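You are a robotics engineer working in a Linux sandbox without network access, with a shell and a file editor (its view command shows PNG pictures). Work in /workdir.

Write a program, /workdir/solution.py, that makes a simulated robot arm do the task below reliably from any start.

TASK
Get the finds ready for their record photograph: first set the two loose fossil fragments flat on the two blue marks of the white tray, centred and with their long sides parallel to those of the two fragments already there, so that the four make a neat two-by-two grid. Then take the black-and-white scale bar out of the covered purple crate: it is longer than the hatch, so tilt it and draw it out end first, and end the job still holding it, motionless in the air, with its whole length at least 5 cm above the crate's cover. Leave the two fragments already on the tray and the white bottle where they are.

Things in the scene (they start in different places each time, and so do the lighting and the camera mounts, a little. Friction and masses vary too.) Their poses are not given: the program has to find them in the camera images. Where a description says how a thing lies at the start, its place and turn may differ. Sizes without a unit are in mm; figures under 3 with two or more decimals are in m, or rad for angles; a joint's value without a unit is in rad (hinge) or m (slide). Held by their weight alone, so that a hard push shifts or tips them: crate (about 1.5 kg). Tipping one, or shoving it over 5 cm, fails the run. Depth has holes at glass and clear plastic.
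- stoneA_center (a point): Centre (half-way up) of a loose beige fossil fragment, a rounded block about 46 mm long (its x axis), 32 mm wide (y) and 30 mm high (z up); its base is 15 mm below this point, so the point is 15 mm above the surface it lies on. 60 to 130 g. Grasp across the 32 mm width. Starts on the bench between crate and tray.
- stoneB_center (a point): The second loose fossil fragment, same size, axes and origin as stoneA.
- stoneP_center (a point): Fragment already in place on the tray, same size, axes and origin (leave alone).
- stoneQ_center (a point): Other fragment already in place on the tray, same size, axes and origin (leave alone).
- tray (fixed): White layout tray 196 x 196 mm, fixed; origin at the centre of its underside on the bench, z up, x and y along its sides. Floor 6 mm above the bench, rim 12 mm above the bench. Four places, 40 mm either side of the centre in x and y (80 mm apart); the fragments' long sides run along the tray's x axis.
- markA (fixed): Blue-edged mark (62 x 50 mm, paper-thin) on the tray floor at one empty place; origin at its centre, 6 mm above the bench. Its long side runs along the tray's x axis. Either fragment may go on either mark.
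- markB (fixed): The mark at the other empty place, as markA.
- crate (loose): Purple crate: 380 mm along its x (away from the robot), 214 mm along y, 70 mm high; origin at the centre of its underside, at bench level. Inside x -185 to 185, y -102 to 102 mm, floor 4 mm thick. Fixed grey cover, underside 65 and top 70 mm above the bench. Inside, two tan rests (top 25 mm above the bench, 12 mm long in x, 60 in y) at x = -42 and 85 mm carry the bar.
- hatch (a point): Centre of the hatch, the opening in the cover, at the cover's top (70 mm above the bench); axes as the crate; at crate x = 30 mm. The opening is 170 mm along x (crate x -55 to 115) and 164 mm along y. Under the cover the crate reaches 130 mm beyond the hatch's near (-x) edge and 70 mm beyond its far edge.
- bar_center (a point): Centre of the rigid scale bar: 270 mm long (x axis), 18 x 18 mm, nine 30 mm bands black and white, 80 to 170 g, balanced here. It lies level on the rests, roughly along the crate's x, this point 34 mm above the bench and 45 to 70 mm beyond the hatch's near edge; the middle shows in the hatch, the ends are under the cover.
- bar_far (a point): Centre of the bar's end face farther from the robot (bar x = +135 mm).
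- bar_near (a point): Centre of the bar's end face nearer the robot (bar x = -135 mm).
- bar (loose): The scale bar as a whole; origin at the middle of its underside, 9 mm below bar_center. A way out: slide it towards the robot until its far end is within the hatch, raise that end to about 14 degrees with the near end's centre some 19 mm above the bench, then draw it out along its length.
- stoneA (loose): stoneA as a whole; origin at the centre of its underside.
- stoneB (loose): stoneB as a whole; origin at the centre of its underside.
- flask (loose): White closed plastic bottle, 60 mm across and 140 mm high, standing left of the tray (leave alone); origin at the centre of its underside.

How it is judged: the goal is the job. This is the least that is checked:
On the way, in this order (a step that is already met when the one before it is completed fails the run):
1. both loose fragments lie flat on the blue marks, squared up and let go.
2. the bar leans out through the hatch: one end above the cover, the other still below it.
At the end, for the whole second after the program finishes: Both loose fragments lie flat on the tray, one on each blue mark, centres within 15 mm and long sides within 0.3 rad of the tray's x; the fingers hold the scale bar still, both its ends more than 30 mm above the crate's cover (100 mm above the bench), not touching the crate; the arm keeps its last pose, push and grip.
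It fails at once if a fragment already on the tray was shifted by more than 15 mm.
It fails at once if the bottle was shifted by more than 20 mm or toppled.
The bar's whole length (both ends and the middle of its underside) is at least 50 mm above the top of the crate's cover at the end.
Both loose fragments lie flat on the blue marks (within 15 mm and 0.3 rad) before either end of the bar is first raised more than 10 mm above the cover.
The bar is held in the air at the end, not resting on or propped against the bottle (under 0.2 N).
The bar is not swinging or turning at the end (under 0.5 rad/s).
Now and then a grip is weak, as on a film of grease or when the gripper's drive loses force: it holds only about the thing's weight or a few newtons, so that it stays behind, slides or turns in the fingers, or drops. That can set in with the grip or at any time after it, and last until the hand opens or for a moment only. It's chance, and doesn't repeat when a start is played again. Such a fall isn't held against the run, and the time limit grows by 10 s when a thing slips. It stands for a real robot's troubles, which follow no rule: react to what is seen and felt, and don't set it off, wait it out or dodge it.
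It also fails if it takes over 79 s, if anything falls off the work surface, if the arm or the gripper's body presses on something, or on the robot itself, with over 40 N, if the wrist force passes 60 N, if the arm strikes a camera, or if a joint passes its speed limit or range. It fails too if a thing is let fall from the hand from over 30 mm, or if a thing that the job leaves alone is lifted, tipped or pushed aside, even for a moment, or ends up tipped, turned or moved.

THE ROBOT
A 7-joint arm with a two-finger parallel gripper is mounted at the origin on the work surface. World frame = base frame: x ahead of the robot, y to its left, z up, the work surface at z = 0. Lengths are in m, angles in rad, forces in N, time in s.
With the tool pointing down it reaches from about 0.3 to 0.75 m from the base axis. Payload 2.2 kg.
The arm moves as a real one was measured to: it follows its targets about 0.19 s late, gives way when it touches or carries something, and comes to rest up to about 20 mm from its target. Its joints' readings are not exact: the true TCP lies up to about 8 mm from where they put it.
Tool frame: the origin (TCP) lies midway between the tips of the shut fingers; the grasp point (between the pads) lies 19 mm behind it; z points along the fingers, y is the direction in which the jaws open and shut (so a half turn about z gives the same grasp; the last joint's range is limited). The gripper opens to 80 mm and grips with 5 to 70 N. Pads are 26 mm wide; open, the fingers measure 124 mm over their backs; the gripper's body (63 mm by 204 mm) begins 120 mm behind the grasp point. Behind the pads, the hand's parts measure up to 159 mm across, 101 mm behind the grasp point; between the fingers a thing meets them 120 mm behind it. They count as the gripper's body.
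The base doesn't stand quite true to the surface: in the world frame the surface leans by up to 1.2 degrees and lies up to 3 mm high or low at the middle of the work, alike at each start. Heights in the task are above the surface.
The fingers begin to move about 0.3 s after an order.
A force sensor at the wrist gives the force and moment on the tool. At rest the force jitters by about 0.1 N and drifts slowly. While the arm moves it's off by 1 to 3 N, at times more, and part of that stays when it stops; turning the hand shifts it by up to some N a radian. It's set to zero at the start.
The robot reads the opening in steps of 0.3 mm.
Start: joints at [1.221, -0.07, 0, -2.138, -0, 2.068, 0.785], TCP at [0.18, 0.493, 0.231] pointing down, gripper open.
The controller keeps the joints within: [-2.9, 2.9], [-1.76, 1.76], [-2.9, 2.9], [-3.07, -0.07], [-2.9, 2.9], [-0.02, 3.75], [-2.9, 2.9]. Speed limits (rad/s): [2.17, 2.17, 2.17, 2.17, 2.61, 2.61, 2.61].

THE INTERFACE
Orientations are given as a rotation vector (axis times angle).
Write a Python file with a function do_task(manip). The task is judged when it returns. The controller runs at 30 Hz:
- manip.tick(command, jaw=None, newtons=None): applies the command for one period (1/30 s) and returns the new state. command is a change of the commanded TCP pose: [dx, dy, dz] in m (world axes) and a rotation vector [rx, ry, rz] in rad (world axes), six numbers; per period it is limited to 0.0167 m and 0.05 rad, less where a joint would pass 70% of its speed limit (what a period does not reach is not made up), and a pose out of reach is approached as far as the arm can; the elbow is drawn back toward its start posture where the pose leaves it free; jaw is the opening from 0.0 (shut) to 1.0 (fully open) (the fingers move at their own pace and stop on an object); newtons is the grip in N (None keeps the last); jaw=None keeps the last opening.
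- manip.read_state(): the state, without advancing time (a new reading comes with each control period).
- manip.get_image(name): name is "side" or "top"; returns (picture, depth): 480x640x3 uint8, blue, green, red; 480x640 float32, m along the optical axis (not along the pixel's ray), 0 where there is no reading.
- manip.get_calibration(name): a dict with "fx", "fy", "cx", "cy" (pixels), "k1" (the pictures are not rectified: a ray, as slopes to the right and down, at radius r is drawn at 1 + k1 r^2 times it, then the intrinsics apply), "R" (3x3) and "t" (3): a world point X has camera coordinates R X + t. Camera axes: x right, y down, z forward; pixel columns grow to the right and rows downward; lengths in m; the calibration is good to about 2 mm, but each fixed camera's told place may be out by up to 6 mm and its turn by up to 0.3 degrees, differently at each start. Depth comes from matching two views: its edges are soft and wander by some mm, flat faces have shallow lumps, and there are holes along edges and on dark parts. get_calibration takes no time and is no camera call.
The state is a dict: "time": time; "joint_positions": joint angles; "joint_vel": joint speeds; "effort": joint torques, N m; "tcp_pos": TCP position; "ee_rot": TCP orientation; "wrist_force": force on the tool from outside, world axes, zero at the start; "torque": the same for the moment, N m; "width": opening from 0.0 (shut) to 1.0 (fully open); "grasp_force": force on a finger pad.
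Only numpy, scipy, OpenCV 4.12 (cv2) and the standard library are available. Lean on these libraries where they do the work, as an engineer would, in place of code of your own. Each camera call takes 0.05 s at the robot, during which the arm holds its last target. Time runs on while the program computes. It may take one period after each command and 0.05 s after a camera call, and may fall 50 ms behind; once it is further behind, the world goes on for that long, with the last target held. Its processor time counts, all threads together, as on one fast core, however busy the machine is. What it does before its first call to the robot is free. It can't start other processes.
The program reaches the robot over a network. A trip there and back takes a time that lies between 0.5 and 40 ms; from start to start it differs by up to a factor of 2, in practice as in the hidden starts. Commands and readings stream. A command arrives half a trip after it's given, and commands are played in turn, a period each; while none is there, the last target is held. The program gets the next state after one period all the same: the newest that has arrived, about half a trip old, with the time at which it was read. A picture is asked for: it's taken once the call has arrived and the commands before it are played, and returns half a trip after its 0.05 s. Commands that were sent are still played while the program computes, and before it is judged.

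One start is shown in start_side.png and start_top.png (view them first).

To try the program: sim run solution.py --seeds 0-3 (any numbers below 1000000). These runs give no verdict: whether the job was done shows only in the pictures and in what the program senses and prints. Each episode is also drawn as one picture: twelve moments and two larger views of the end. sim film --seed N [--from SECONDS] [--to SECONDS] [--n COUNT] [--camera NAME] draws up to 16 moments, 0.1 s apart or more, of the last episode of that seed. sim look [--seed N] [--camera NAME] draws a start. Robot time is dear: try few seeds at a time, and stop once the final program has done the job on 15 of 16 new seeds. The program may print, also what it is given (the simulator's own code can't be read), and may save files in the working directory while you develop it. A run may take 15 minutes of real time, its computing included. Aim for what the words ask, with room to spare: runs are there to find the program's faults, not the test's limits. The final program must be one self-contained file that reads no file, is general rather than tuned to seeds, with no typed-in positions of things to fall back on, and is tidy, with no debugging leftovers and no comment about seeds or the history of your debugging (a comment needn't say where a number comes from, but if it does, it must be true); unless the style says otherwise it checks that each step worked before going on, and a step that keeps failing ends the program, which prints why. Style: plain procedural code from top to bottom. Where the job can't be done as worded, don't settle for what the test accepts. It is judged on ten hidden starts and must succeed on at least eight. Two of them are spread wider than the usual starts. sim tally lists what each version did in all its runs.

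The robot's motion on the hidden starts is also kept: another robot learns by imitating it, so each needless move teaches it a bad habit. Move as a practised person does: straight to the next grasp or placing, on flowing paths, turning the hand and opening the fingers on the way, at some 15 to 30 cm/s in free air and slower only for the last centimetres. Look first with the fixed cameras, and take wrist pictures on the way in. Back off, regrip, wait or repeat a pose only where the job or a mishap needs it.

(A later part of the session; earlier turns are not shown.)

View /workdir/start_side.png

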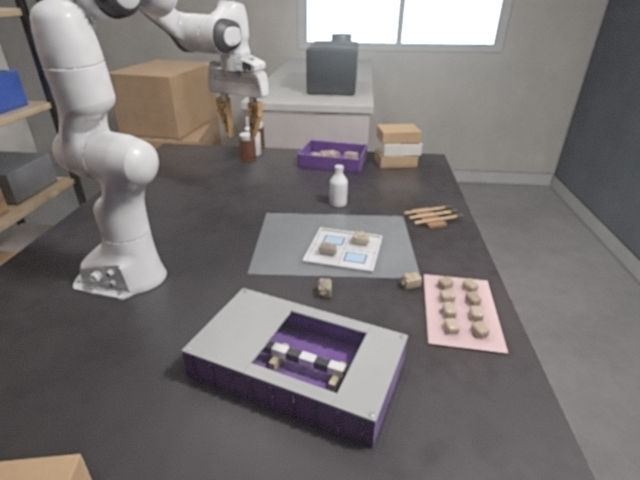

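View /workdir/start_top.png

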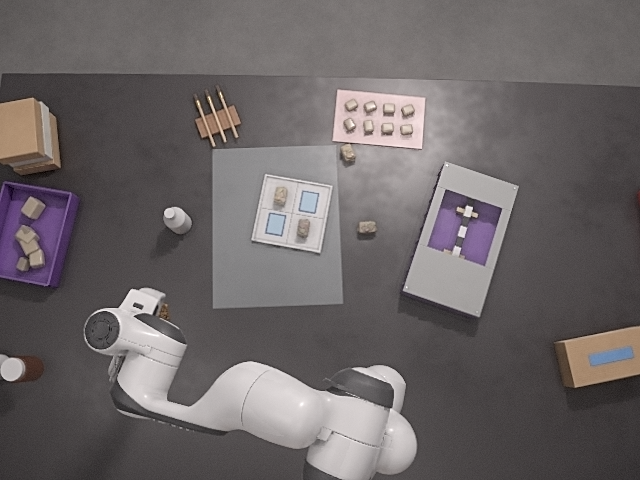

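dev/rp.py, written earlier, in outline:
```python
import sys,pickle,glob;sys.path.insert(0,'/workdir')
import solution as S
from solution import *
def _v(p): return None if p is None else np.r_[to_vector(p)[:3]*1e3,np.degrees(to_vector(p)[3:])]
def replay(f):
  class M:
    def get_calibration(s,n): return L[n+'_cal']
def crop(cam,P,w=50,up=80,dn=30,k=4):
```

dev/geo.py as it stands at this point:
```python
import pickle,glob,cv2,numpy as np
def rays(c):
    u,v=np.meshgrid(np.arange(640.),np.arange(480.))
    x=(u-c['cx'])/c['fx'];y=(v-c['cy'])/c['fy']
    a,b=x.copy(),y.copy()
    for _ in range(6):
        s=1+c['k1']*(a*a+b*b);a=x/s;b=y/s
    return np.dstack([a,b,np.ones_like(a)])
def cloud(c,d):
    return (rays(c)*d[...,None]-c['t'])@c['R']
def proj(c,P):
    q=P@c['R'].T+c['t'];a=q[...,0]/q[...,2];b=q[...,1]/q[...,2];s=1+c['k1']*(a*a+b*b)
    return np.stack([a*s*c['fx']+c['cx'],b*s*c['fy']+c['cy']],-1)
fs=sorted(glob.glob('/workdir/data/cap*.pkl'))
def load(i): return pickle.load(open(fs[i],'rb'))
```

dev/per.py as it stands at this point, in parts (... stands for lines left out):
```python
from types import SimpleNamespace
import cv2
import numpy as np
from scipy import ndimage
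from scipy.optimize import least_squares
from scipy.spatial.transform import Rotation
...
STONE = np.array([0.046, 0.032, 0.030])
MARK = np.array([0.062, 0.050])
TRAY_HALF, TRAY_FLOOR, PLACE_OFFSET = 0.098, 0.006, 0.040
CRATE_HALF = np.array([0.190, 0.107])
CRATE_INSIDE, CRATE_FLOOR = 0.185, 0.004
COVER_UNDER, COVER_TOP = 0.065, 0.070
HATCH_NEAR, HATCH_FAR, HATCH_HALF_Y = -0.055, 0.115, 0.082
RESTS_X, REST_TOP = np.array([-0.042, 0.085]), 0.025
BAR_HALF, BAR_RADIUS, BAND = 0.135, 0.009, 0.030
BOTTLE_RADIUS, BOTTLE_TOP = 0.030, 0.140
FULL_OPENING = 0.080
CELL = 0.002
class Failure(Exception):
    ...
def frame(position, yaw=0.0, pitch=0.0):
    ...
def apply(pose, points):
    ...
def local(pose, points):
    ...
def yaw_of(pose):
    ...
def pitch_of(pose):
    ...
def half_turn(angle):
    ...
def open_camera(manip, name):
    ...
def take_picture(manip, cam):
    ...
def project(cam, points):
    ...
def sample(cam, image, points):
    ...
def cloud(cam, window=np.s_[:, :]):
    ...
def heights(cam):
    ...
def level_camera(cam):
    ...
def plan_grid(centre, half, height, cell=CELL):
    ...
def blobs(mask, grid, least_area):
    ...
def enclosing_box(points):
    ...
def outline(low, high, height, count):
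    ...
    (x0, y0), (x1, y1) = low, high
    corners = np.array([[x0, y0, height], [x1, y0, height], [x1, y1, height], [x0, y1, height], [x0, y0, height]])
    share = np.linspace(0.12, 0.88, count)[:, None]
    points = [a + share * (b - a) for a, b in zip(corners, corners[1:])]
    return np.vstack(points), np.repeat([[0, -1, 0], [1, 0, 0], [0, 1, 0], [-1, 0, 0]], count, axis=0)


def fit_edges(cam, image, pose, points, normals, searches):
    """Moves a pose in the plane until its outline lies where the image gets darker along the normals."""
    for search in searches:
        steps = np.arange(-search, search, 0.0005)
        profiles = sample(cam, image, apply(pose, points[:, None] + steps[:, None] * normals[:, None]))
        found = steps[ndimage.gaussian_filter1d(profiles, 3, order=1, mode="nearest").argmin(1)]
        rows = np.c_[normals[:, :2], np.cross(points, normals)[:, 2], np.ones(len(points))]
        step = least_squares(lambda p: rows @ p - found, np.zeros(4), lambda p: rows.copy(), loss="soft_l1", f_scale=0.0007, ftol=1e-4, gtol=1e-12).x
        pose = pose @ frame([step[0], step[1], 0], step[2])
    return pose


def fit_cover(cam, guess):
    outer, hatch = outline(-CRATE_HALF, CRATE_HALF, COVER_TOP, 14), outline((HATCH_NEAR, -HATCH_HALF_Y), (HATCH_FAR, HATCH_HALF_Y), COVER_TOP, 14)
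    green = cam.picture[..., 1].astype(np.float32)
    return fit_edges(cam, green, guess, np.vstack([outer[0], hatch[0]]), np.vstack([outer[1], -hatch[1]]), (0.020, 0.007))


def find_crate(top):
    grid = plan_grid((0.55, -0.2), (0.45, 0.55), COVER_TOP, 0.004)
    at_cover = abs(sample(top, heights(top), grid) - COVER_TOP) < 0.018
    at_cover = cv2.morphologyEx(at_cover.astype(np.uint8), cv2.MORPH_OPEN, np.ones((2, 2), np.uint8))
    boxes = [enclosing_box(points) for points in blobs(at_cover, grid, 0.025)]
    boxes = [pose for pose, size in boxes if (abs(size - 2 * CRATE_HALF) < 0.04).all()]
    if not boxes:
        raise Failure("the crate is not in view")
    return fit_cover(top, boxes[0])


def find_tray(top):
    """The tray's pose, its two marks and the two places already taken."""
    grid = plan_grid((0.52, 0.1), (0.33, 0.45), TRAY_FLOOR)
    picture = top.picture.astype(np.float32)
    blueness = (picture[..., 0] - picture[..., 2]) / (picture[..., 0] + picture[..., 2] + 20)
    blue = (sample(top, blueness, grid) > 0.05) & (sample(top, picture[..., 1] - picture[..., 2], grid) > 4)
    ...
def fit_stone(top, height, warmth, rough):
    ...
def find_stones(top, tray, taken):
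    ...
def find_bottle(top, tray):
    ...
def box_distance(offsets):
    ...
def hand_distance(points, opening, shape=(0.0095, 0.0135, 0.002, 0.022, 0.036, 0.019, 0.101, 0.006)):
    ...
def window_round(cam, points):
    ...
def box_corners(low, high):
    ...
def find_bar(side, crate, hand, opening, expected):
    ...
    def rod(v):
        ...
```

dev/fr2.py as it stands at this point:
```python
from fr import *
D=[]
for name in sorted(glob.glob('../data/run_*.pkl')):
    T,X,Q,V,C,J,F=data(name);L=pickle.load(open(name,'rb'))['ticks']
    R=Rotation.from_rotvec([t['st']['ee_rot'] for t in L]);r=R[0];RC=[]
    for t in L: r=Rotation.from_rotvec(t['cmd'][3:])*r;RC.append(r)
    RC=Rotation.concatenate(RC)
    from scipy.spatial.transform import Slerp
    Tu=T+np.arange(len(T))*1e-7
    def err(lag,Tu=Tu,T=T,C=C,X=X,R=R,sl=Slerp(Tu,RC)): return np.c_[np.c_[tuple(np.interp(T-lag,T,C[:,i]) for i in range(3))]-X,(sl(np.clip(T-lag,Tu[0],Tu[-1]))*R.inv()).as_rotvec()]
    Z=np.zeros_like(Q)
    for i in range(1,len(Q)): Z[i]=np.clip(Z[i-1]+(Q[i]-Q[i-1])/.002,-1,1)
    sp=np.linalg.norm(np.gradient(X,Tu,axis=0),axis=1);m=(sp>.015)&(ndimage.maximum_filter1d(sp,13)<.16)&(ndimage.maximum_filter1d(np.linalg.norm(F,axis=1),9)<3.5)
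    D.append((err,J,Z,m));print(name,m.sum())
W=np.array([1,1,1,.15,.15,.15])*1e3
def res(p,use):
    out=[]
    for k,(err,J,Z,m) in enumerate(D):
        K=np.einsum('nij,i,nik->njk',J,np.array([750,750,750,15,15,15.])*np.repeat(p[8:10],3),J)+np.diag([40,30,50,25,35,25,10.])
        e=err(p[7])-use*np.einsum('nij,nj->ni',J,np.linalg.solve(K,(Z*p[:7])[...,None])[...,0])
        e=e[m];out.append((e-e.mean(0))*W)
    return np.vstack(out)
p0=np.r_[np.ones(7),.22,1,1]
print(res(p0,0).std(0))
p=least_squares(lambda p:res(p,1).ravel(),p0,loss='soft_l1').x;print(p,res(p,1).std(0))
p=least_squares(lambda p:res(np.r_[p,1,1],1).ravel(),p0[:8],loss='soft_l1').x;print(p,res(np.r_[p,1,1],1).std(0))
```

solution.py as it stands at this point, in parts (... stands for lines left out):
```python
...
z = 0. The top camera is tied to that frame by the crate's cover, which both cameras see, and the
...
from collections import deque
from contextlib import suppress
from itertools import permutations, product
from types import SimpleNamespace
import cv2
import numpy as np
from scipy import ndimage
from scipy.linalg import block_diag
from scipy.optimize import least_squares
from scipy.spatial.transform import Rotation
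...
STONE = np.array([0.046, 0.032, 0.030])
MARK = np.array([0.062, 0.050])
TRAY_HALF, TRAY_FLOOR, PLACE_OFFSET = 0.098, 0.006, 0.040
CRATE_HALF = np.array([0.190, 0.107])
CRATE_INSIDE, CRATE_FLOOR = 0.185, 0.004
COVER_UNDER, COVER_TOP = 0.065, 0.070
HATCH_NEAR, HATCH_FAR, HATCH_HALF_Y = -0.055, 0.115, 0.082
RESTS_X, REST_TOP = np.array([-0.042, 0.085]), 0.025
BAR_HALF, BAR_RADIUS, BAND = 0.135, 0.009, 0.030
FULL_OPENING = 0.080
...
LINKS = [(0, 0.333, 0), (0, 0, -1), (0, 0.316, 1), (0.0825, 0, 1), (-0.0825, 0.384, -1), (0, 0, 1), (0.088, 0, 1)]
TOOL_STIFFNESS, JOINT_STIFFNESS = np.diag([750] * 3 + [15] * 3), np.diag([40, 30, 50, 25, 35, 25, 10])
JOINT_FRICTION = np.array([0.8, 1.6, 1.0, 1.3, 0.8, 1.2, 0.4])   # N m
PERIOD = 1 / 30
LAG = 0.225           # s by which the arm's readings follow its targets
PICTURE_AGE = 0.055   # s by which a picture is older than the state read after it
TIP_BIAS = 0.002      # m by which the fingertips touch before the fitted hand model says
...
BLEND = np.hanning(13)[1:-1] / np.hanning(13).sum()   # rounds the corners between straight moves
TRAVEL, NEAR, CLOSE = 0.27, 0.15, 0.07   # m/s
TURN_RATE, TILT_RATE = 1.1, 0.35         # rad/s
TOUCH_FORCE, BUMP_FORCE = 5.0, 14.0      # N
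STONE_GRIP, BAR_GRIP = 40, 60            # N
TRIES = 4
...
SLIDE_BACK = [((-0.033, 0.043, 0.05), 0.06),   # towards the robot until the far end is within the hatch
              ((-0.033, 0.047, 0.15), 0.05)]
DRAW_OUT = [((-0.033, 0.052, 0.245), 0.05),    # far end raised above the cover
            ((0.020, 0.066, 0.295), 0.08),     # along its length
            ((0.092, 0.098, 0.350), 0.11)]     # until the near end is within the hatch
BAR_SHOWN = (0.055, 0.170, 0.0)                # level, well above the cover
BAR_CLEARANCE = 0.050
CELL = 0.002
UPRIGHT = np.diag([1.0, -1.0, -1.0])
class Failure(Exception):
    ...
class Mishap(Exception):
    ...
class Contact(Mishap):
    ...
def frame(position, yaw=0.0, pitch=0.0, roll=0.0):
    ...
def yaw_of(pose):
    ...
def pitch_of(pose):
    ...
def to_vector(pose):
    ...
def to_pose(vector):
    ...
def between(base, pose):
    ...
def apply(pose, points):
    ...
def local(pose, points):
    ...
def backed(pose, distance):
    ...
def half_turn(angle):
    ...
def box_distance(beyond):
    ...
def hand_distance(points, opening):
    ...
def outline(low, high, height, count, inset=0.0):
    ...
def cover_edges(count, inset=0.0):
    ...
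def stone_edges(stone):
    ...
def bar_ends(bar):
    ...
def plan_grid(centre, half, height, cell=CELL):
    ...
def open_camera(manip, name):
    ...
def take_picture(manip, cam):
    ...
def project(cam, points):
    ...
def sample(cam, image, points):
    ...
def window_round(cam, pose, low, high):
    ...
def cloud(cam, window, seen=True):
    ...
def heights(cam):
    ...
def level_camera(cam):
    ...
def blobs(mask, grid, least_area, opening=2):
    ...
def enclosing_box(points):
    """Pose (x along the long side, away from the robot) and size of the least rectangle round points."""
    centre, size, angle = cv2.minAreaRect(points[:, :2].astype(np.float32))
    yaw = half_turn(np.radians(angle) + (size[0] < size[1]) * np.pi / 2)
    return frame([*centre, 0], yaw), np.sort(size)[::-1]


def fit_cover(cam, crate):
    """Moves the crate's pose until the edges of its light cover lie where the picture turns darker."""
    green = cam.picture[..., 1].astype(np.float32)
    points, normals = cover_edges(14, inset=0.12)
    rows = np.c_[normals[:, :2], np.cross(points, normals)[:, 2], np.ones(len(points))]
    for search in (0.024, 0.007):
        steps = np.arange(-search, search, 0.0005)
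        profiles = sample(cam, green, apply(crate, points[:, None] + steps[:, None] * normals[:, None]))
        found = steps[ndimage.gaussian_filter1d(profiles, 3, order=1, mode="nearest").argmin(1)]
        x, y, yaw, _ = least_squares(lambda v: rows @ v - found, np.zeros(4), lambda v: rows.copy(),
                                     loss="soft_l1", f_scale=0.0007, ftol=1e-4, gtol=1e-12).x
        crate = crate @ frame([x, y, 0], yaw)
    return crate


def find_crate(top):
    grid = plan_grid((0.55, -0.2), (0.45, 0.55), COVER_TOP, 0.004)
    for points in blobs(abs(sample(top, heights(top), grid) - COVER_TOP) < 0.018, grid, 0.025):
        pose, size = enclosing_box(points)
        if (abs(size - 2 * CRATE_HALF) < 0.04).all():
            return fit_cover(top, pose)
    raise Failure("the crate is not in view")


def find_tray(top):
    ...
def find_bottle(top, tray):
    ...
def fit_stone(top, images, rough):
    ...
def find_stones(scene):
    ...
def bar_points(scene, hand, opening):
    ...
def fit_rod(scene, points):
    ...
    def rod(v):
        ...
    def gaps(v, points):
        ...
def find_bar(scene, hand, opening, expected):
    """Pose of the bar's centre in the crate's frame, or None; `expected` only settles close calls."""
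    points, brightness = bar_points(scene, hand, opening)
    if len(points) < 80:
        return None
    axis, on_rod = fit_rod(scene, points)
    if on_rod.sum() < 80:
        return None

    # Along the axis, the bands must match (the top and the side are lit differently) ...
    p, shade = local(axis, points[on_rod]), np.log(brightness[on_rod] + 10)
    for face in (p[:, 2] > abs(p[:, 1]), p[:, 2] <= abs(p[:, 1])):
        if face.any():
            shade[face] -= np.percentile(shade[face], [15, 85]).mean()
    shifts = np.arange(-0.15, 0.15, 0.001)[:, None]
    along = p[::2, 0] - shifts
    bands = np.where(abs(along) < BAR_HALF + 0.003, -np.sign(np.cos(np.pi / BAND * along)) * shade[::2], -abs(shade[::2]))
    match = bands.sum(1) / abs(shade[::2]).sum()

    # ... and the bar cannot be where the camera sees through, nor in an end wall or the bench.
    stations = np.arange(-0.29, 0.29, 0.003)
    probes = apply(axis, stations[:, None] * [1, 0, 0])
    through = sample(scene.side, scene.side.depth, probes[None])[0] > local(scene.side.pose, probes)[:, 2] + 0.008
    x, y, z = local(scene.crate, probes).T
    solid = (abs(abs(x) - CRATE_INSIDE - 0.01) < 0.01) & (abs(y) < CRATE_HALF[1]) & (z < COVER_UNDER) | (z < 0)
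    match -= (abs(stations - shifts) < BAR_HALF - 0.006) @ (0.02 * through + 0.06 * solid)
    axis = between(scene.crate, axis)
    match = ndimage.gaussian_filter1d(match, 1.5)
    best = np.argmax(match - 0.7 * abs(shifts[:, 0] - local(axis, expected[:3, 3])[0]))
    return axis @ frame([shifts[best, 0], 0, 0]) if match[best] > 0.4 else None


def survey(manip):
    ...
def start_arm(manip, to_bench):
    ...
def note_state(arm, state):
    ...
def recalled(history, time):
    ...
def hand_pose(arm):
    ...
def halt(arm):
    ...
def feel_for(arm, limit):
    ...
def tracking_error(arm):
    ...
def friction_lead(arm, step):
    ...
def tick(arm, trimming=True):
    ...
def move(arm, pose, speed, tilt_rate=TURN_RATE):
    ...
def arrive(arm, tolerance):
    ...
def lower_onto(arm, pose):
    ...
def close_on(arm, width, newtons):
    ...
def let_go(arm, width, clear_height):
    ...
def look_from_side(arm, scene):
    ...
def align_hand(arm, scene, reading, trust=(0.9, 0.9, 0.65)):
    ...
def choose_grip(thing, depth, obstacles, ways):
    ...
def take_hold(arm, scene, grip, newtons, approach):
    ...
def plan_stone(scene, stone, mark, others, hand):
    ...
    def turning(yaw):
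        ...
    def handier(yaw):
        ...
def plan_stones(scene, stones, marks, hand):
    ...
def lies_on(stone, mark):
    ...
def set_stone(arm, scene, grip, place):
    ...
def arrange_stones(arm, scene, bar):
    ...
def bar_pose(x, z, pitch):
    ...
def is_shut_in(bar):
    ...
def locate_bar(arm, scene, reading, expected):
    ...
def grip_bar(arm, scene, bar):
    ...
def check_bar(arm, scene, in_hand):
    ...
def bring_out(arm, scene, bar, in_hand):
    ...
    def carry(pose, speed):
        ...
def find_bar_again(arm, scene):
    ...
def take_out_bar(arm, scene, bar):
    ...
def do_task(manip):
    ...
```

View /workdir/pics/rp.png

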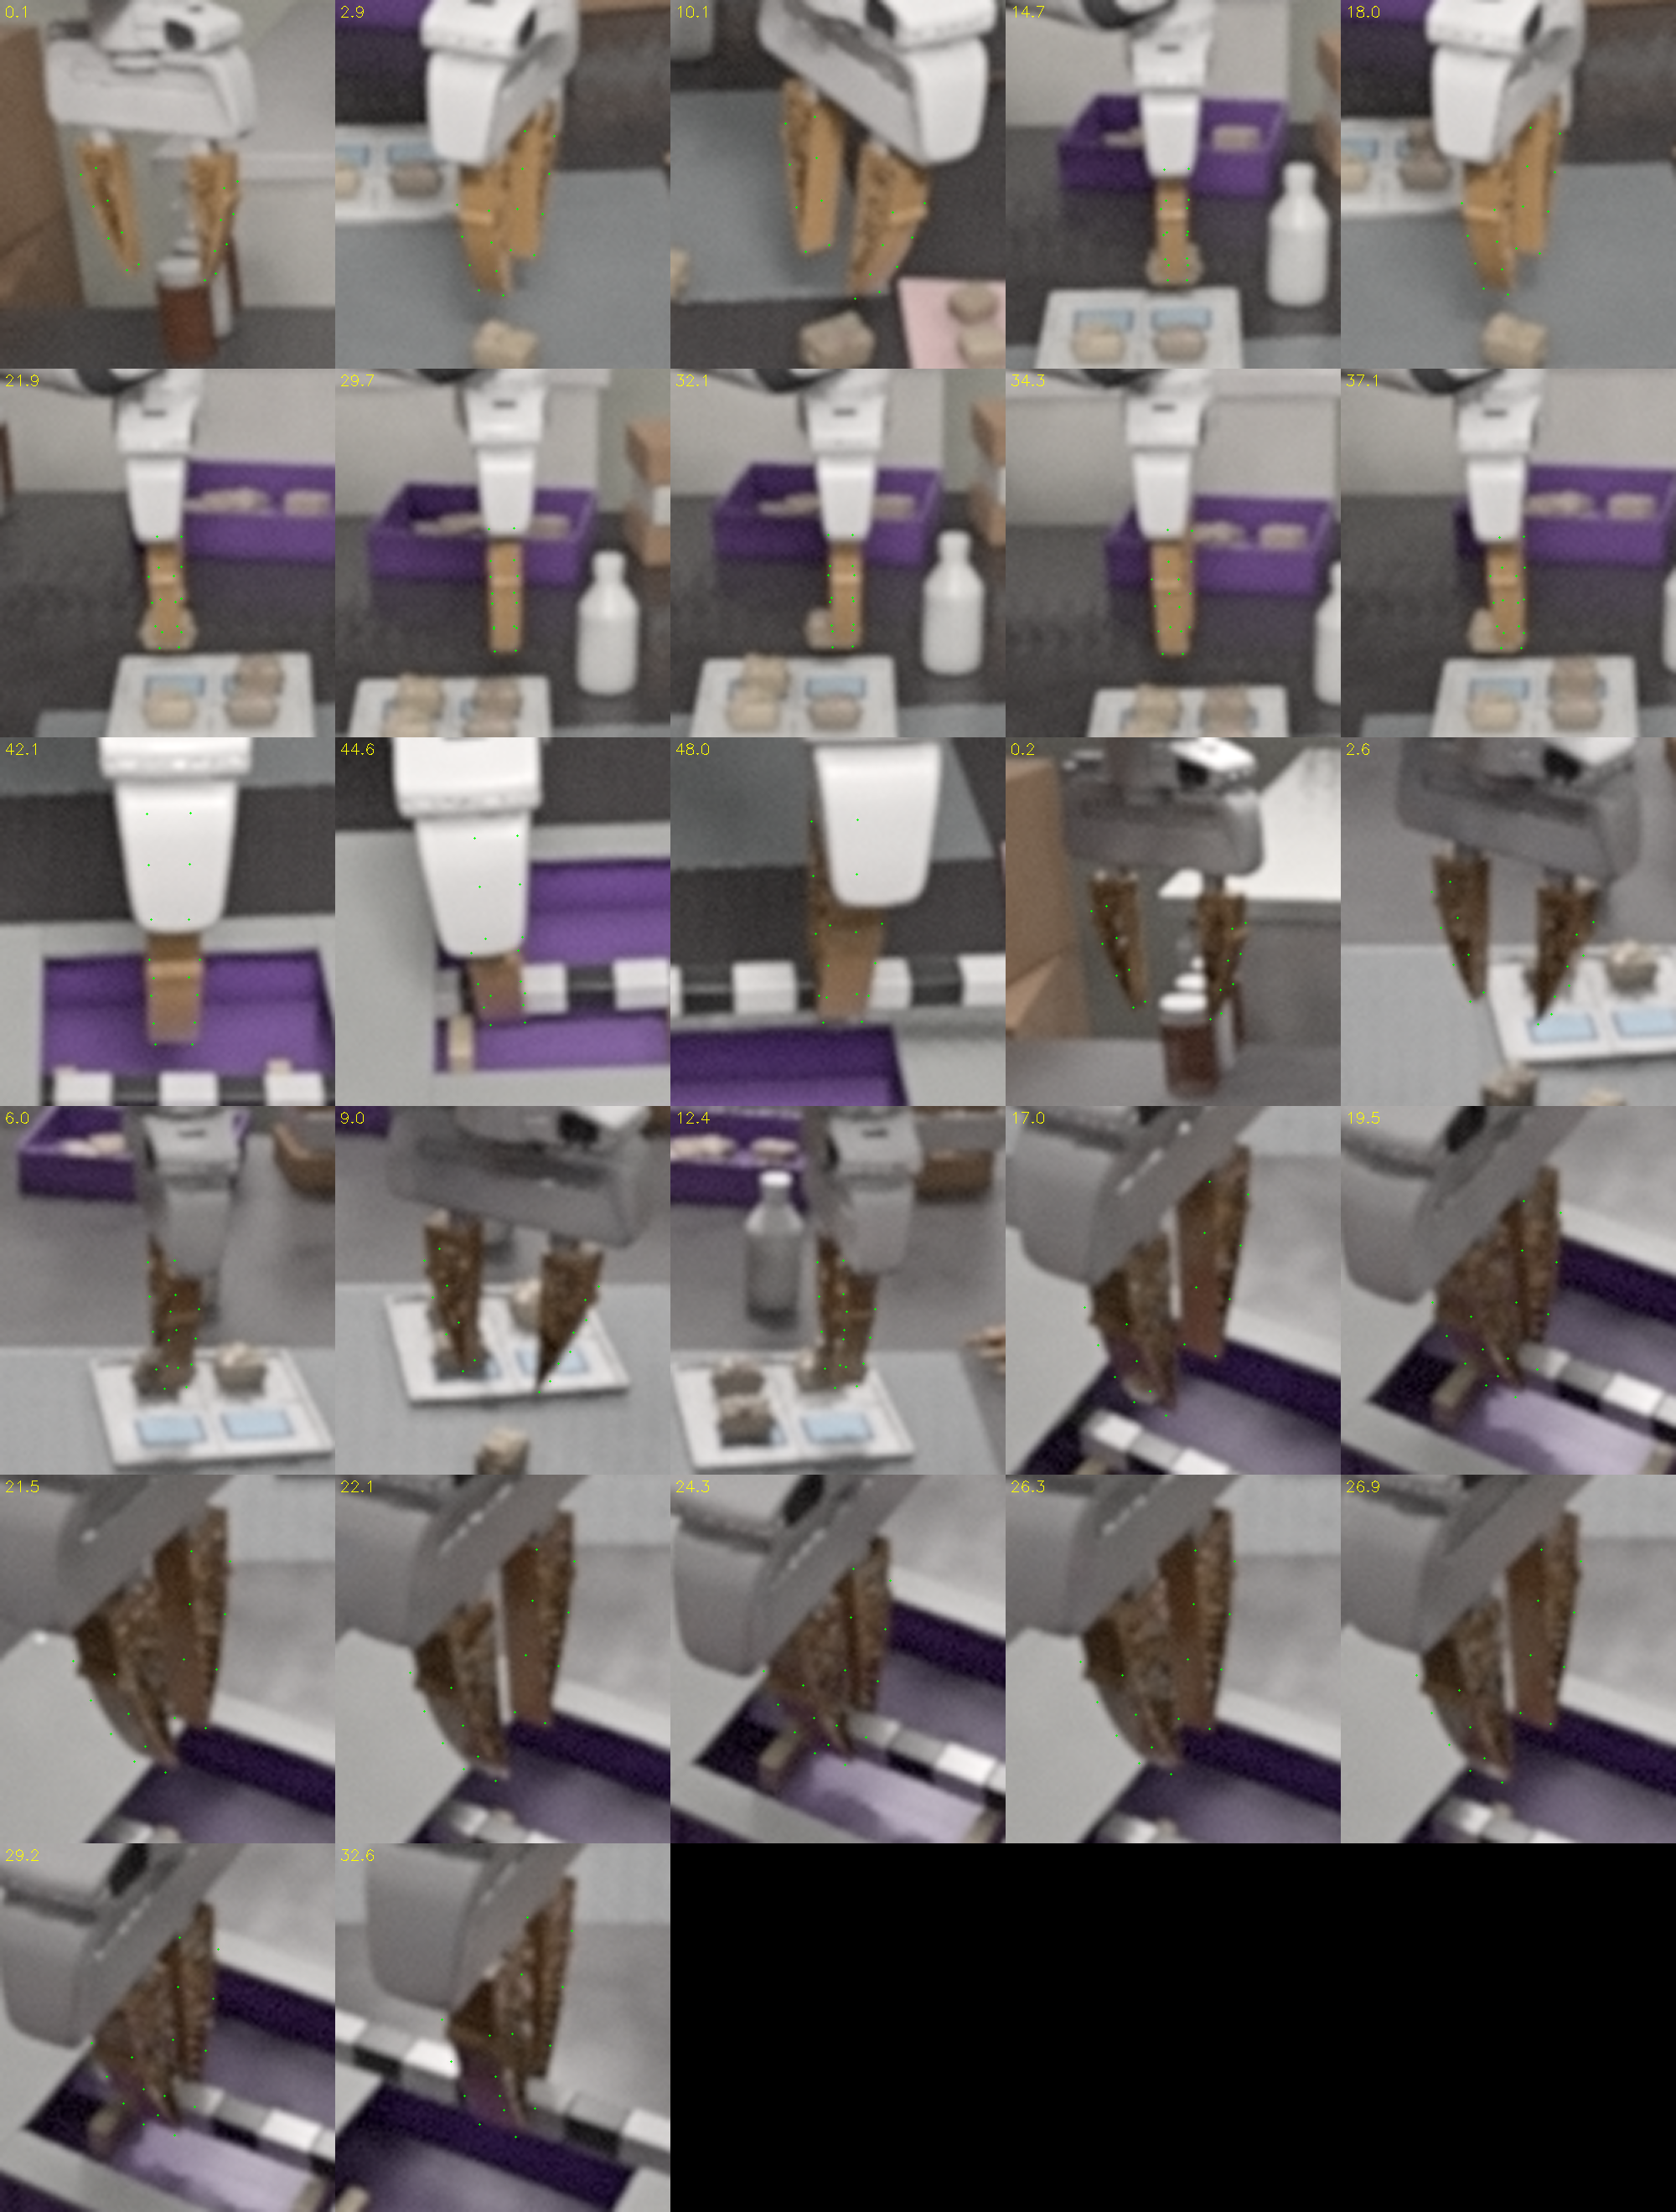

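```bash
cd /workdir; python3 - <<'E'
s=open('solution.py').read()
def rep(a,b):
    global s
    assert s.count(a)==1,(a,s.count(a));s=s.replace(a,b)
def between(a,b,new):
    global s
    i=s.index(a);j=s.index(b,i) if b else len(s);s=s[:i]+new+s[j:]
between('def fit_cover','def find_crate','''def fit_edges(cam, image, pose, points, normals, searches):
    """Moves a pose in the plane until its edge points lie where an image falls along their normals."""
    rows = np.c_[normals[:, :2], np.cross(points, normals)[:, 2], np.ones(len(points))]
    for search in searches:
        steps = np.arange(-search, search, 0.0005)
        profiles = sample(cam, image, apply(pose, points[:, None] + steps[:, None] * normals[:, None]))
        found = steps[ndimage.gaussian_filter1d(profiles, 3, order=1, mode="nearest").argmin(1)]
        x, y, yaw, _ = least_squares(lambda v: rows @ v - found, np.zeros(4), lambda v: rows.copy(),
                                     loss="soft_l1", f_scale=0.0007, ftol=1e-4, gtol=1e-12).x
        pose = pose @ frame([x, y, 0], yaw)
    return pose


def fit_cover(cam, crate):
    green = cam.picture[..., 1].astype(np.float32)
    return fit_edges(cam, green, crate, *cover_edges(14, inset=0.12), searches=(0.024, 0.007))


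def fit_marks(cam, tray, marks):
    """The point midway between the marks, from the parts of their edges that no fragment hides from the side."""
    middle = frame([*np.mean([mark[:2, 3] for mark in marks], axis=0), TRAY_FLOOR], yaw_of(tray))
    points, normals = outline(-MARK / 2, MARK / 2, 0, 14, inset=0.1)
    shown = points[:, 1] > 0
    points = np.vstack([points[shown] + local(middle, mark[:3, 3]) * [1, 1, 0] for mark in marks])
    blue, _, red = cv2.split(cam.picture.astype(np.float32))
    blueness = np.clip((blue - red) / (blue + red + 20), 0, 0.1)
    return fit_edges(cam, blueness, middle, points, np.tile(normals[shown], (2, 1)), searches=(0.014, 0.007))[:3, 3]


''')
open('solution.py','w').write(s)
E
cd dev; cat > t7.py <<'E'
from rp import *
import geo
class M:
    def __init__(s,d,k=0): s.d=d;s.k=k
    def get_calibration(s,n): return s.d[n+'_cal']
    def get_image(s,n): return s.d[n][s.k]
def rep(sc,tag):
    mid=np.mean([m[:3,3] for m in sc.marks],0);a,b=fit_marks(sc.top,sc.tray,sc.marks),fit_marks(sc.side,sc.tray,sc.marks)
    print(tag,(a-mid)[:2]*1e3,(b-mid)[:2]*1e3,'crate dyaw -> x %.1f'%(-1e3*(yaw_of(sc.crate)-yaw_of(find_crate(sc.top)))*(mid[1]-sc.crate[1,3])),end=' | ')
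for i in range(12):
    for k in range(3): rep(survey(M(geo.load(i),k)),i)
    print()
def colour(sc,arm,H):
    side=sc.side;K=4
    zs=np.array([0,.03,.08,.115]);w=np.interp(zs,[0,.12],[.010,.013]);th=np.interp(zs,[0,.03,.08],[.004,.019,.038])
    win=window_round(side,H,[-.04,-.1,-.015],[.04,.1,.12]);o=np.array([win[1].start,win[0].start])
    b,_,r=cv2.split(cv2.resize(side.picture[win],None,fx=K,fy=K).astype(np.float32));amber=np.clip((r-b)/(r+b+20),.05,.25)
    T=np.zeros_like(amber)
    def fill(P,v): cv2.fillConvexPoly(T,cv2.convexHull(np.round((project(side,apply(H,P))-o+.5)*K-.5).astype(np.int32)),v)
    for sy in(1,-1): fill([[sx*a,sy*(arm.opening/2+t*k),z] for a,t,z in zip(w,th,zs) for sx in(1,-1) for k in(0,1)],1)
    fill(list(product((-.019,.019),(-.1,.1),(.139,.2))),0)
    m=3*K;res=cv2.matchTemplate(amber,T[m:-m,m:-m],cv2.TM_CCOEFF_NORMED);_,best,_,at=cv2.minMaxLoc(res)
    px=(np.array(at)-m)/K;d=local(side.pose,H[:3,3])[2]/side.cal['fx']
    return px*d,best
for f in sorted(glob.glob('../data/run_*')):
    print(f)
    for i,(n,sc,arm,rd) in enumerate(replay(f)):
        if i==1: rep(sc,'marks');print()
        if n!='side':continue
        align_hand(arm,sc,rd,1);H=arm.to_bench@rd;sh,best=colour(sc,arm,H)
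        print('  %.1f'%arm.state['time'],_v(H)[:4],arm.to_bench[:3,3]*1e3,'colour',sh*1e3,round(best,2),'-> x %.1f'%(1e3*(arm.to_bench[0,3]+sh[0])))
E
python3 t7.py
cat > t8.py <<'E'
from rp import *
import inspect
src=inspect.getsource(S.find_bar).replace("    match -= (abs","    m0=match.copy()\n    match -= (abs").replace("    return axis @ frame","    print('   n',len(points),on_rod.sum(),'raw',m0[best].round(2),'match',match[best].round(2),end=' ');G.update(p=p,shade=shade,pts=points,on=on_rod)\n    return axis @ frame").replace('> 0.4','> -9')
S.G={};exec(src,S.__dict__);t=[]
for f in sorted(glob.glob('../data/run_*')):
    print(f)
    for i,(n,sc,arm,rd) in enumerate(replay(f)):
        H=arm.to_bench@rd
        if n=='side' and (i==1 or arm.held and arm.opening<.02):
            e=between(sc.crate,H@frame([-.01,0,.011])) if i>1 else bar_pose(0,.034,0)
            b=S.find_bar(sc,H,arm.opening,e);print(_v(b),_v(e))
            if i>1:
              im,pr=crop(sc.side,apply(sc.crate,e[:3,3]+[.03,0,0]),90,50,40,3)
              for q,o in zip(pr(S.G['pts']),S.G['on']): im[np.clip(q[1],0,269),np.clip(q[0],0,539)]=(0,255,0) if o else (0,0,255)
              t.append(im)
sheet(t,3,'rp.png')
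E
python3 t8.py
```

View /workdir/pics/rp.png

```text
0 [-0.3 -0.1] [-0.2  1.9] crate dyaw -> x 2.0 | 0 [-0.1 -0.2] [-0.1  2.3] crate dyaw -> x 2.0 | 0 [-0.2 -0. ] [-0.3  1.9] crate dyaw -> x 1.6 | 
1 [-0.4 -0.6] [-4.1  1.9] crate dyaw -> x -0.8 | 1 [-0.5 -0.4] [-4.4  0.1] crate dyaw -> x -1.2 | 1 [-0.3 -0.4] [-3.8  1.3] crate dyaw -> x -0.8 | 
2 [-0.4 -0.6] [-1.3  2.3] crate dyaw -> x 0.7 | 2 [ 0.1 -0.5] [-0.4  3.5] crate dyaw -> x 1.1 | 2 [-0.1 -0.6] [-0.9  2.1] crate dyaw -> x 1.1 | 
3 [-0.4  0.1] [-1.2 10.3] crate dyaw -> x -2.1 | 3 [-0.3  0. ] [-2.3  9.8] crate dyaw -> x -2.6 | 3 [-0.4  0.2] [-2.2  9. ] crate dyaw -> x -2.9 | 
4 [-0.1  0.6] [ 0.7 -0.4] crate dyaw -> x 2.5 | 4 [-0.1  0.6] [0.8 0.3] crate dyaw -> x 2.7 | 4 [-0.1  0.4] [ 0.8 -0.3] crate dyaw -> x 3.1 | 
5 [-0.4  0.5] [-3.4  1.2] crate dyaw -> x -0.8 | 5 [-0.3  0.5] [-3.   1.7] crate dyaw -> x -0.6 | 5 [-0.4  0.5] [-3.3  2.5] crate dyaw -> x -0.6 | 
6 [-0.1 -0.1] [-5.2  4.7] crate dyaw -> x -1.8 | 6 [ 0.  -0.2] [-4.8  3.8] crate dyaw -> x -2.4 | 6 [-0.  -0.1] [-5.3  4.9] crate dyaw -> x -2.5 | 
7 [-0.2 -0.1] [-4.8  1.2] crate dyaw -> x -2.0 | 7 [-0.1 -0.1] [-5.2  1. ] crate dyaw -> x -1.8 | 7 [-0.1  0. ] [-5.6  0.9] crate dyaw -> x -1.3 | 
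8 [ 0.  -0.1] [-1.7  3.8] crate dyaw -> x 1.4 | 8 [-0.1 -0. ] [-1.9  5.1] crate dyaw -> x 1.0 | 8 [-0.1  0.3] [-1.2  5.7] crate dyaw -> x 1.2 | 
9 [-0.4 -0.2] [-3.4  3.9] crate dyaw -> x -0.1 | 9 [-0.4 -0.2] [-3.7  4.7] crate dyaw -> x 0.1 | 9 [-0.4 -0.3] [-3.2  4.4] crate dyaw -> x -0.5 | 
10 [-0.5 -0.6] [2.8 1.3] crate dyaw -> x 3.1 | 10 [-0.8 -0.5] [2.2 1.3] crate dyaw -> x 3.8 | 10 [-0.4 -0.5] [3.2 2.8] crate dyaw -> x 3.1 | 
11 [-0.9 -0.1] [-5.9  1.2] crate dyaw -> x -1.5 | 11 [-0.8  0. ] [-5.7  2.1] crate dyaw -> x -1.6 | 11 [-1.  -0.2] [-6.4  1.1] crate dyaw -> x -1.8 | 
../data/run_106688.pkl
marks [-0.3  0. ] [-0.7  0.2] crate dyaw -> x -1.2 | 
../data/run_106688.pkl
   n 1058 923 raw 0.69 match 0.7 
Traceback (most recent call last):
  File "/workdir/dev/t7.py", line 31, in <module>
    print('  %.1f'%arm.state['time'],_v(H)[:4],arm.to_bench[:3,3]*1e3,'colour',sh*1e3,round(best,2),'-> x %.1f'%(1e3*(arm.to_bench[0,3]+sh[0])))
                                     ^^
NameError: name '_v' is not defined
Traceback (most recent call last):
  File "/workdir/dev/t8.py", line 11, in <module>
    b=S.find_bar(sc,H,arm.opening,e);print(_v(b),_v(e))
                                           ^^
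NameError: name '_v' is not defined
```

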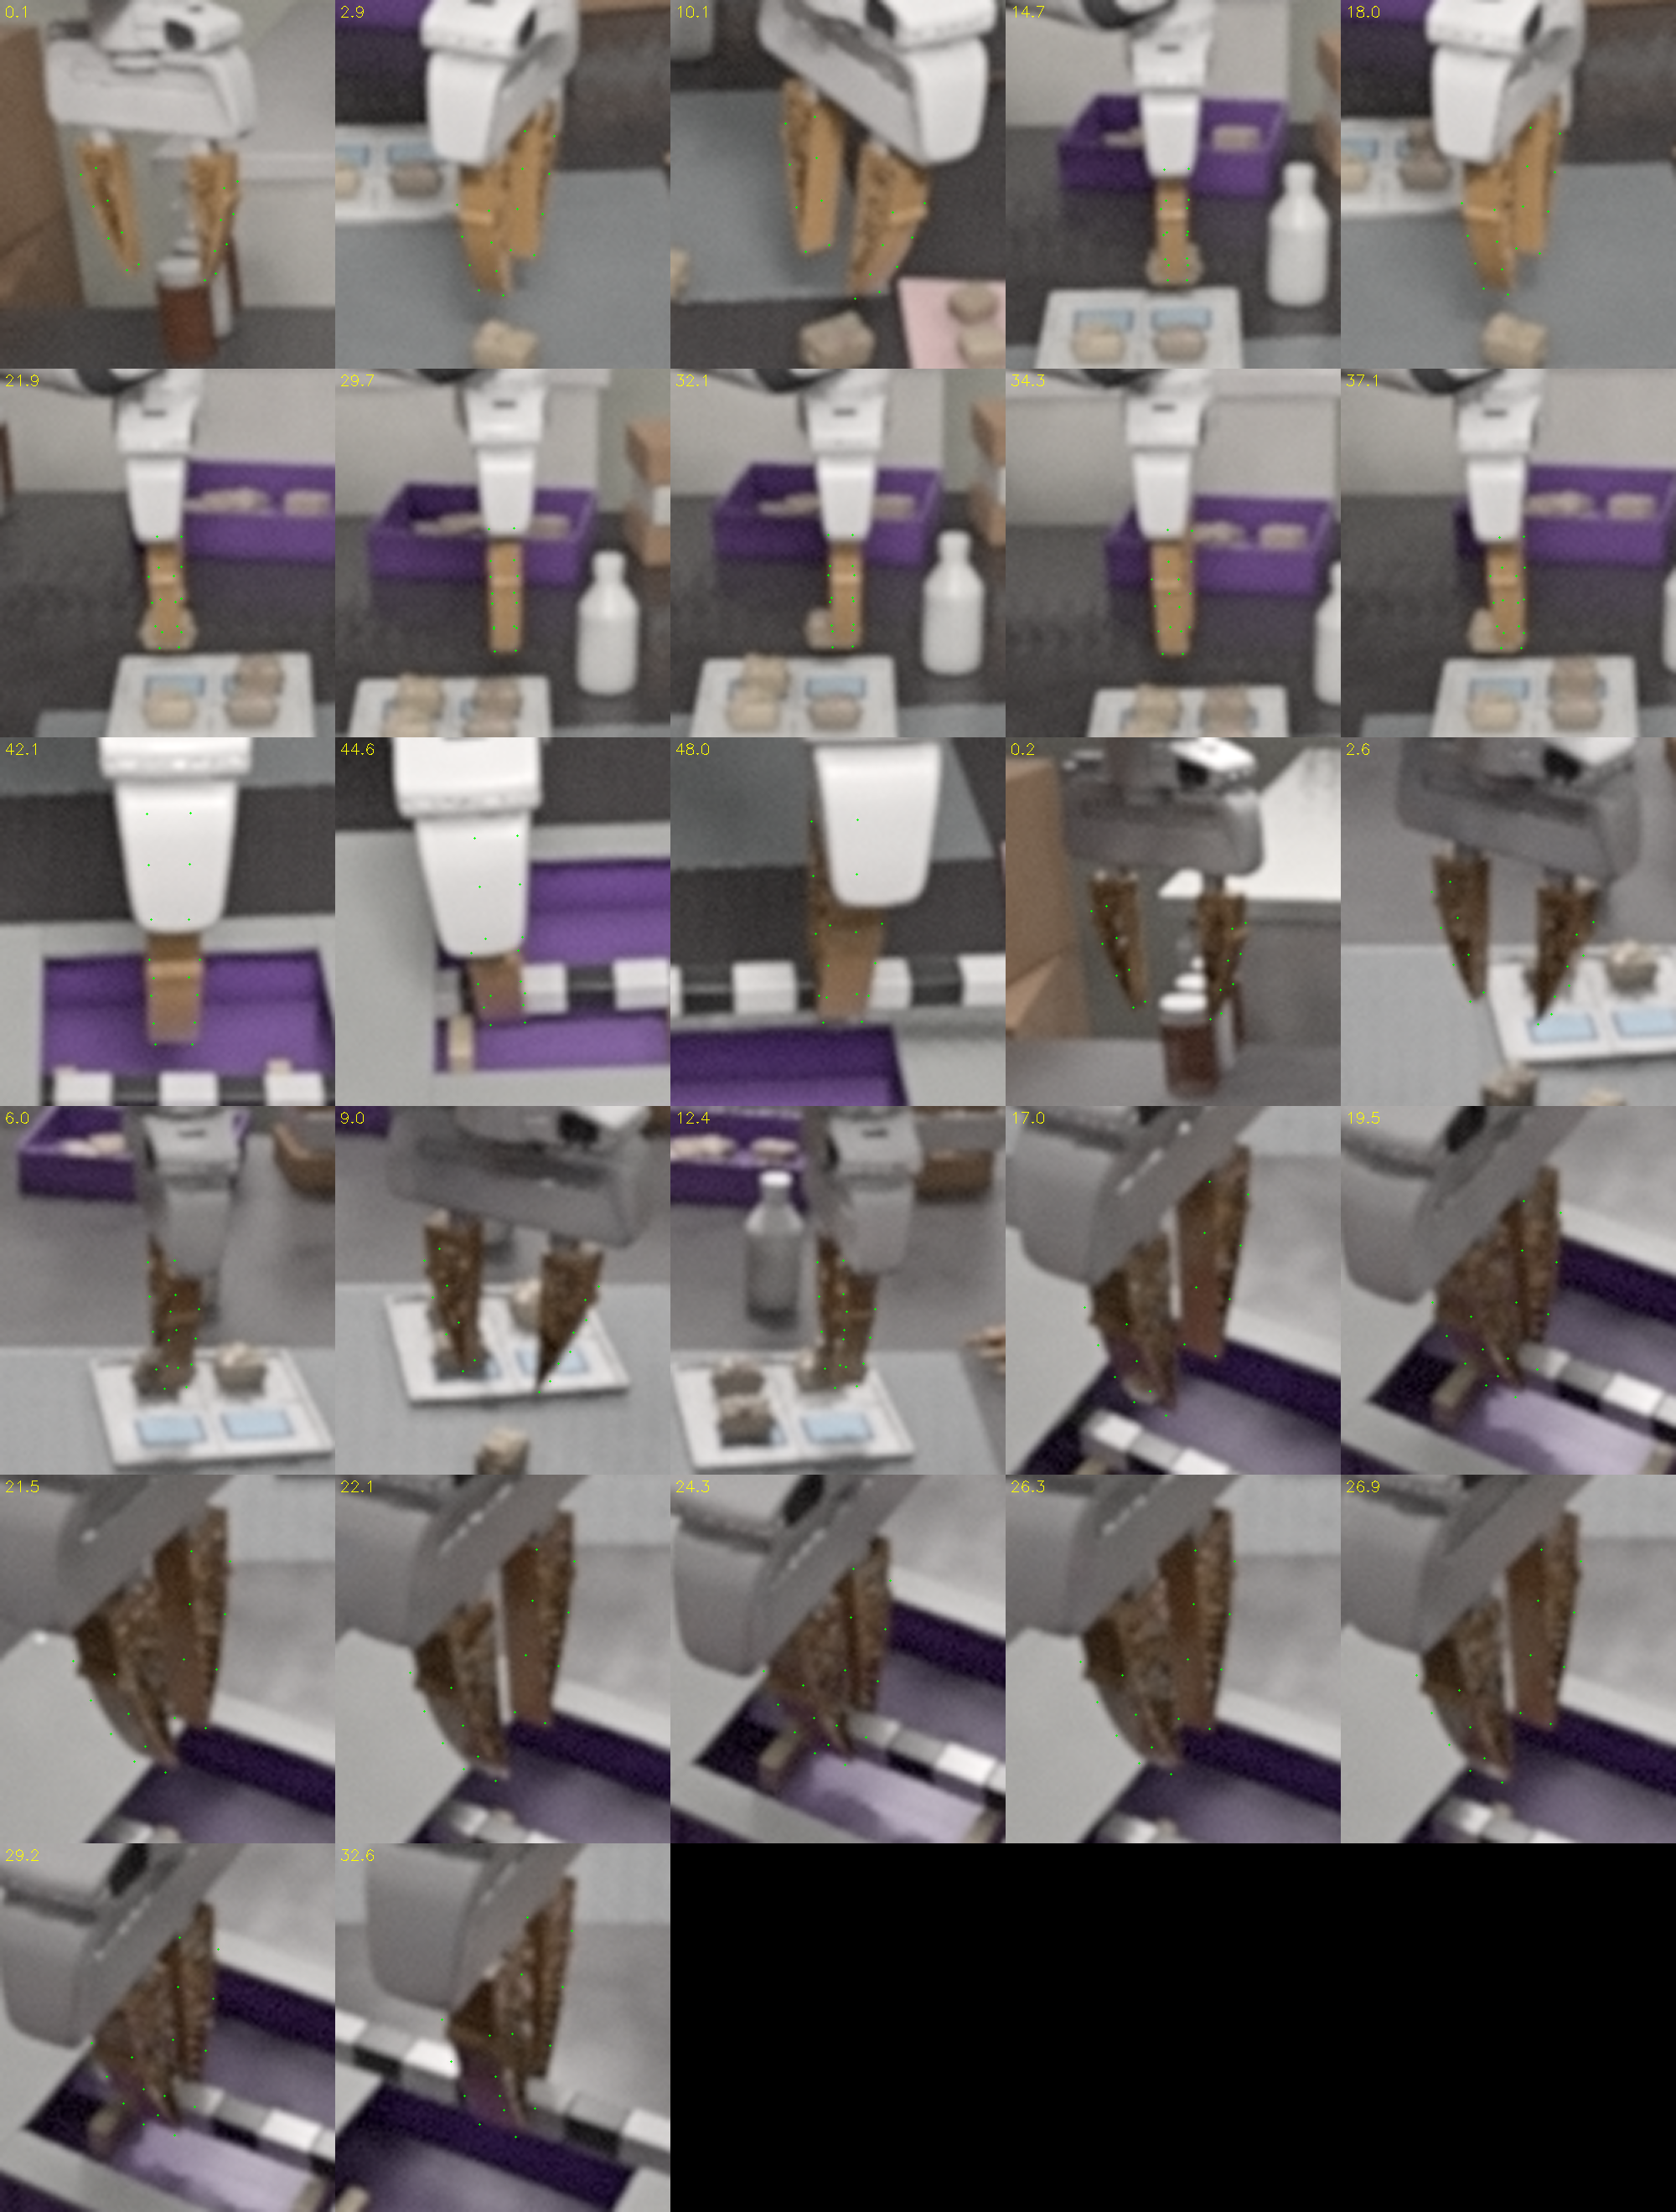

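```bash
cd /workdir/dev; sed -i 's/^from rp import \*/from rp import *\nfrom rp import _v/; s/for i in range(12):/for i in range(0):/' t7.py t8.py; python3 t7.py; python3 t8.py
```

```text
../data/run_106688.pkl
marks [-0.3  0. ] [-0.7  0.2] crate dyaw -> x -1.2 | 
  0.2 [170.9 491.6 235.3  70. ] [-8.7  1.5  0.9] colour [ 0.8 -0.8] 0.78 -> x -7.9
  2.6 [470.9 129.2  91.2  59.9] [-6.3  0.6 -0.5] colour [ 0.7 -4.1] 0.85 -> x -5.6
  6.0 [510.  245.3  61.7  12.5] [-7.8  0.7  2. ] colour [ 1.5 -1.5] 0.89 -> x -6.4
  9.0 [545.1  92.2  88.5  64.1] [-6.7  1.6  1.4] colour [-0.7 -2. ] 0.86 -> x -7.3
  12.4 [589.8 263.3  57.6  12.7] [-7.3  1.9 -0.7] colour [-0.8 -3.8] 0.89 -> x -8.1
  17.0 [ 461.  -300.8  100.   -26.2] [-4.3  3.5 -1. ] colour [ 1.4 -2.8] 0.88 -> x -2.9
  19.5 [ 439.7 -300.    30.   -25.5] [-5.4  3.1 -0.5] colour [ 1.9 -2.9] 0.89 -> x -3.5
  21.5 [ 435.6 -296.1  124.8  -25.9] [-4.2  3.1  1.1] colour [ 0.9 -3.2] 0.9 -> x -3.3
  22.1 [ 434.7 -294.6  109.6  -25.2] [-4.   3.4  1.1] colour [ 0.9 -2.3] 0.88 -> x -3.1
  24.3 [ 442.1 -303.1   26.9  -24.7] [-4.4  2.8 -0.9] colour [ 1.4 -3.4] 0.87 -> x -3.0
  26.3 [ 438.9 -301.4  122.8  -24.9] [-4.2  3.3  0.7] colour [ 1.4 -3.2] 0.9 -> x -2.9
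  26.9 [ 439.2 -299.9  107.4  -24.7] [-3.6  3.1 -1.2] colour [ 0.5 -2.8] 0.88 -> x -3.1
  29.2 [ 441.4 -307.3   28.9  -23.7] [-4.9  3.1 -0.9] colour [ 1.4 -4.3] 0.88 -> x -3.4
  32.6 [ 516.7 -334.2  155.8  -23.9] [-2.9  3.6  0.2] colour [ 1.7 -5.1] 0.85 -> x -1.2
../data/run_118430.pkl
marks [ 0.2 -0.7] [-8.1  7.7] crate dyaw -> x -4.0 | 
  0.1 [164.4 492.6 238.4  70. ] [-15.4   2.3   4.7] colour [1.6 0.8] 0.75 -> x -13.8
  2.9 [547.9  91.7  86.3 -22.8] [-9.4  3.8  1.7] colour [0.7 0. ] 0.94 -> x -8.7
  10.1 [677.5 -13.7  83.1  25.4] [-7.6  9.8 -1.6] colour [-0.6 -1.8] 0.9 -> x -8.2
  14.7 [457.8 461.5  60.4   1.4] [-12.5   7.6   1.2] colour [-3.4  5.1] 0.85 -> x -15.9
  18.0 [544.8  82.7  87.2 -22.5] [-10.4   3.8  -0.2] colour [ 0.6 -1.9] 0.94 -> x -9.7
  21.9 [378.3 458.5  58.6   0.9] [-16.3   4.7  -1.9] colour [-0.8  0. ] 0.86 -> x -17.1
  29.7 [477.4 444.   93.1   3. ] [-15.    6.5   0.9] colour [0.  2.5] 0.86 -> x -15.0
  32.1 [468.7 458.5  63.2   2.3] [-18.7   5.5  -2.1] colour [3.4 0. ] 0.83 -> x -15.3
  34.3 [411.4 458.   96.7  -2. ] [-17.3   5.6   1.7] colour [0. 5.] 0.88 -> x -17.3
  37.1 [397.7 457.2  58.6  -0.1] [-12.8   4.2  -4.9] colour [-4.2 -2.5] 0.85 -> x -17.1
  42.1 [ 534.1 -285.1   98.1    1.2] [-3.4  7.3 -0.2] colour [-1.9 -2.3] 0.92 -> x -5.3
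  44.6 [ 497.7 -290.1   30.7    1.9] [-5.5  6.   1. ] colour [-2.9 -2.9] 0.85 -> x -8.3
  48.0 [ 582.8 -284.   153.8    3.1] [-4.9  7.3 -0.8] colour [-0.9 -3.6] 0.91 -> x -5.8
../data/run_81877.pkl
marks [-0.3 -0.3] [-1.   1.6] crate dyaw -> x 2.4 | 
  0.2 [169.3 490.2 233.4  70. ] [-10.4   0.6  -1.7] colour [ 2.5 -5. ] 0.78 -> x -7.9
  2.7 [467.9  83.8  95.6  86.3] [-7.8  0.5  1.9] colour [ 2.  -2.6] 0.89 -> x -5.8
  7.0 [649.4 288.7  53.8 -13.4] [-8.8  3.  -3.3] colour [ 3.8 -4.6] 0.88 -> x -4.9
  10.2 [544.7   2.9  88.   60.5] [-6.9  1.4  1.3] colour [ 1.2 -3.1] 0.89 -> x -5.7
  14.3 [628.7 211.5  59.  -12.8] [-7.5  1.4  1. ] colour [ 2.2 -2.2] 0.89 -> x -5.3
  18.6 [ 534.8 -232.7  100.3   11.9] [-2.5  2.6 -0.4] colour [ 0.  -5.9] 0.9 -> x -2.5
  21.3 [ 497.6 -245.2   32.6   10.6] [-3.2  2.   2.1] colour [-1.  -4.6] 0.88 -> x -4.2
  24.6 [ 583.5 -227.9  154.9   10.2] [-2.6  3.  -0.8] colour [ 0.5 -5.3] 0.92 -> x -2.1
../data/run_91346.pkl
marks [-0.4 -0.5] [-1.3  2.2] crate dyaw -> x 0.9 | 
  0.1 [174.1 490.3 237.   70. ] [-5.1  0.2  2.5] colour [-1.7  0. ] 0.68 -> x -6.8
  2.2 [390.3 184.6  84.2  64.4] [-2.9  1.3 -0.1] colour [-2.2 -4.3] 0.91 -> x -5.1
  9.0 [576.9 -37.2  85.    7.6] [-1.   2.9 -0.9] colour [-1.2 -4.2] 0.92 -> x -2.2
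  12.5 [617.  237.6  55.7   1. ] [-4.   4.4 -5. ] colour [ 0.7 -4.5] 0.91 -> x -3.2
  15.3 [409.3 171.   93.5  56.3] [-3.4  1.8  1.4] colour [ 0.  -3.5] 0.91 -> x -3.4
  18.8 [543.  158.   59.8   2.6] [-2.   1.4 -0.5] colour [-2.1 -2.8] 0.89 -> x -4.1
  23.0 [ 527.3 -214.4   97.7    6.7] [ 0.1  2.7 -2.2] colour [-1.5 -6.1] 0.75 -> x -1.4
  25.5 [ 507.1 -224.9   30.9    8.2] [ 0.4  2.3 -1.6] colour [-3.7 -6.3] 0.65 -> x -3.3
  28.9 [ 592.2 -210.6  155.5    8.5] [ 1.3  2.8 -1.1] colour [-1.5 -5.9] 0.85 -> x -0.2
../data/run_106688.pkl
   n 1058 923 raw 0.69 match 0.7 [-8.9  6.1 32.9 -2.2  0.2 -0. ] [ 0.  0. 34.  0.  0.  0.]
   n 738 630 raw 0.42 match 0.4 [-24.9   2.3  40.8  -1.3   3.7   0. ] [-24.6   1.5  40.6  -1.6   3.    0.2]
   n 722 605 raw 0.39 match 0.38 [-21.1   0.4  40.5  -0.5   2.    0. ] [-21.6  -0.5  39.3  -0.8   2.4   0.1]
   n 712 602 raw 0.45 match 0.44 [-22.6  -4.7  40.5   1.1   3.2   0. ] [-19.6  -5.   40.4   0.2   2.6   0.4]
   n 1437 1325 raw 0.79 match 0.77 [ 56.7   1.8 167.    0.6  -0.3   0. ] [ 59.   -0.1 166.7  -0.    0.2  -0. ]
../data/run_118430.pkl
   n 1024 942 raw 0.95 match 0.93 [-1.1 -1.9 32.8 -2.3 -0.3  0. ] [ 0.  0. 34.  0.  0.  0.]
   n 775 690 raw 0.95 match 0.93 [-26.6  -0.4  41.7  -1.    2.6  -0. ] [-25.4  -0.8  39.9  -1.3   3.2  -0.2]
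   n 1496 1379 raw 0.96 match 0.93 [ 59.2   0.9 166.2   0.4   0.2   0. ] [ 59.7  -1.  165.2  -0.1   0.7  -0. ]
../data/run_81877.pkl
   n 941 812 raw 0.92 match 0.9 [ 5.8  2.1 34.4  1.2  0.   0. ] [ 0.  0. 34.  0.  0.  0.]
   n 673 540 raw 0.85 match 0.82 [-29.1  -0.9  43.1   1.1   2.1   0. ] [-28.6  -1.6  40.4   0.3   2.9  -0.4]
   n 1141 1003 raw 0.92 match 0.9 [ 60.    0.7 166.8   0.5   0.4  -0. ] [ 58.8  -1.  166.1  -0.2   0.4   0.1]
../data/run_91346.pkl
   n 942 780 raw 0.92 match 0.91 [-5.9  5.5 33.3 -2.1  0.4  0. ] [ 0.  0. 34.  0.  0.  0.]
   n 866 533 raw 0.92 match 0.9 [-26.6  -2.   41.8   0.3   3.1   0. ] [-26.2  -1.8  41.5  -0.5   2.8  -0.3]
   n 1242 1006 raw 0.92 match 0.89 [ 59.9   0.5 165.6   0.4   0.4   0. ] [ 59.7  -1.  166.1  -0.1   0.5   0. ]
```

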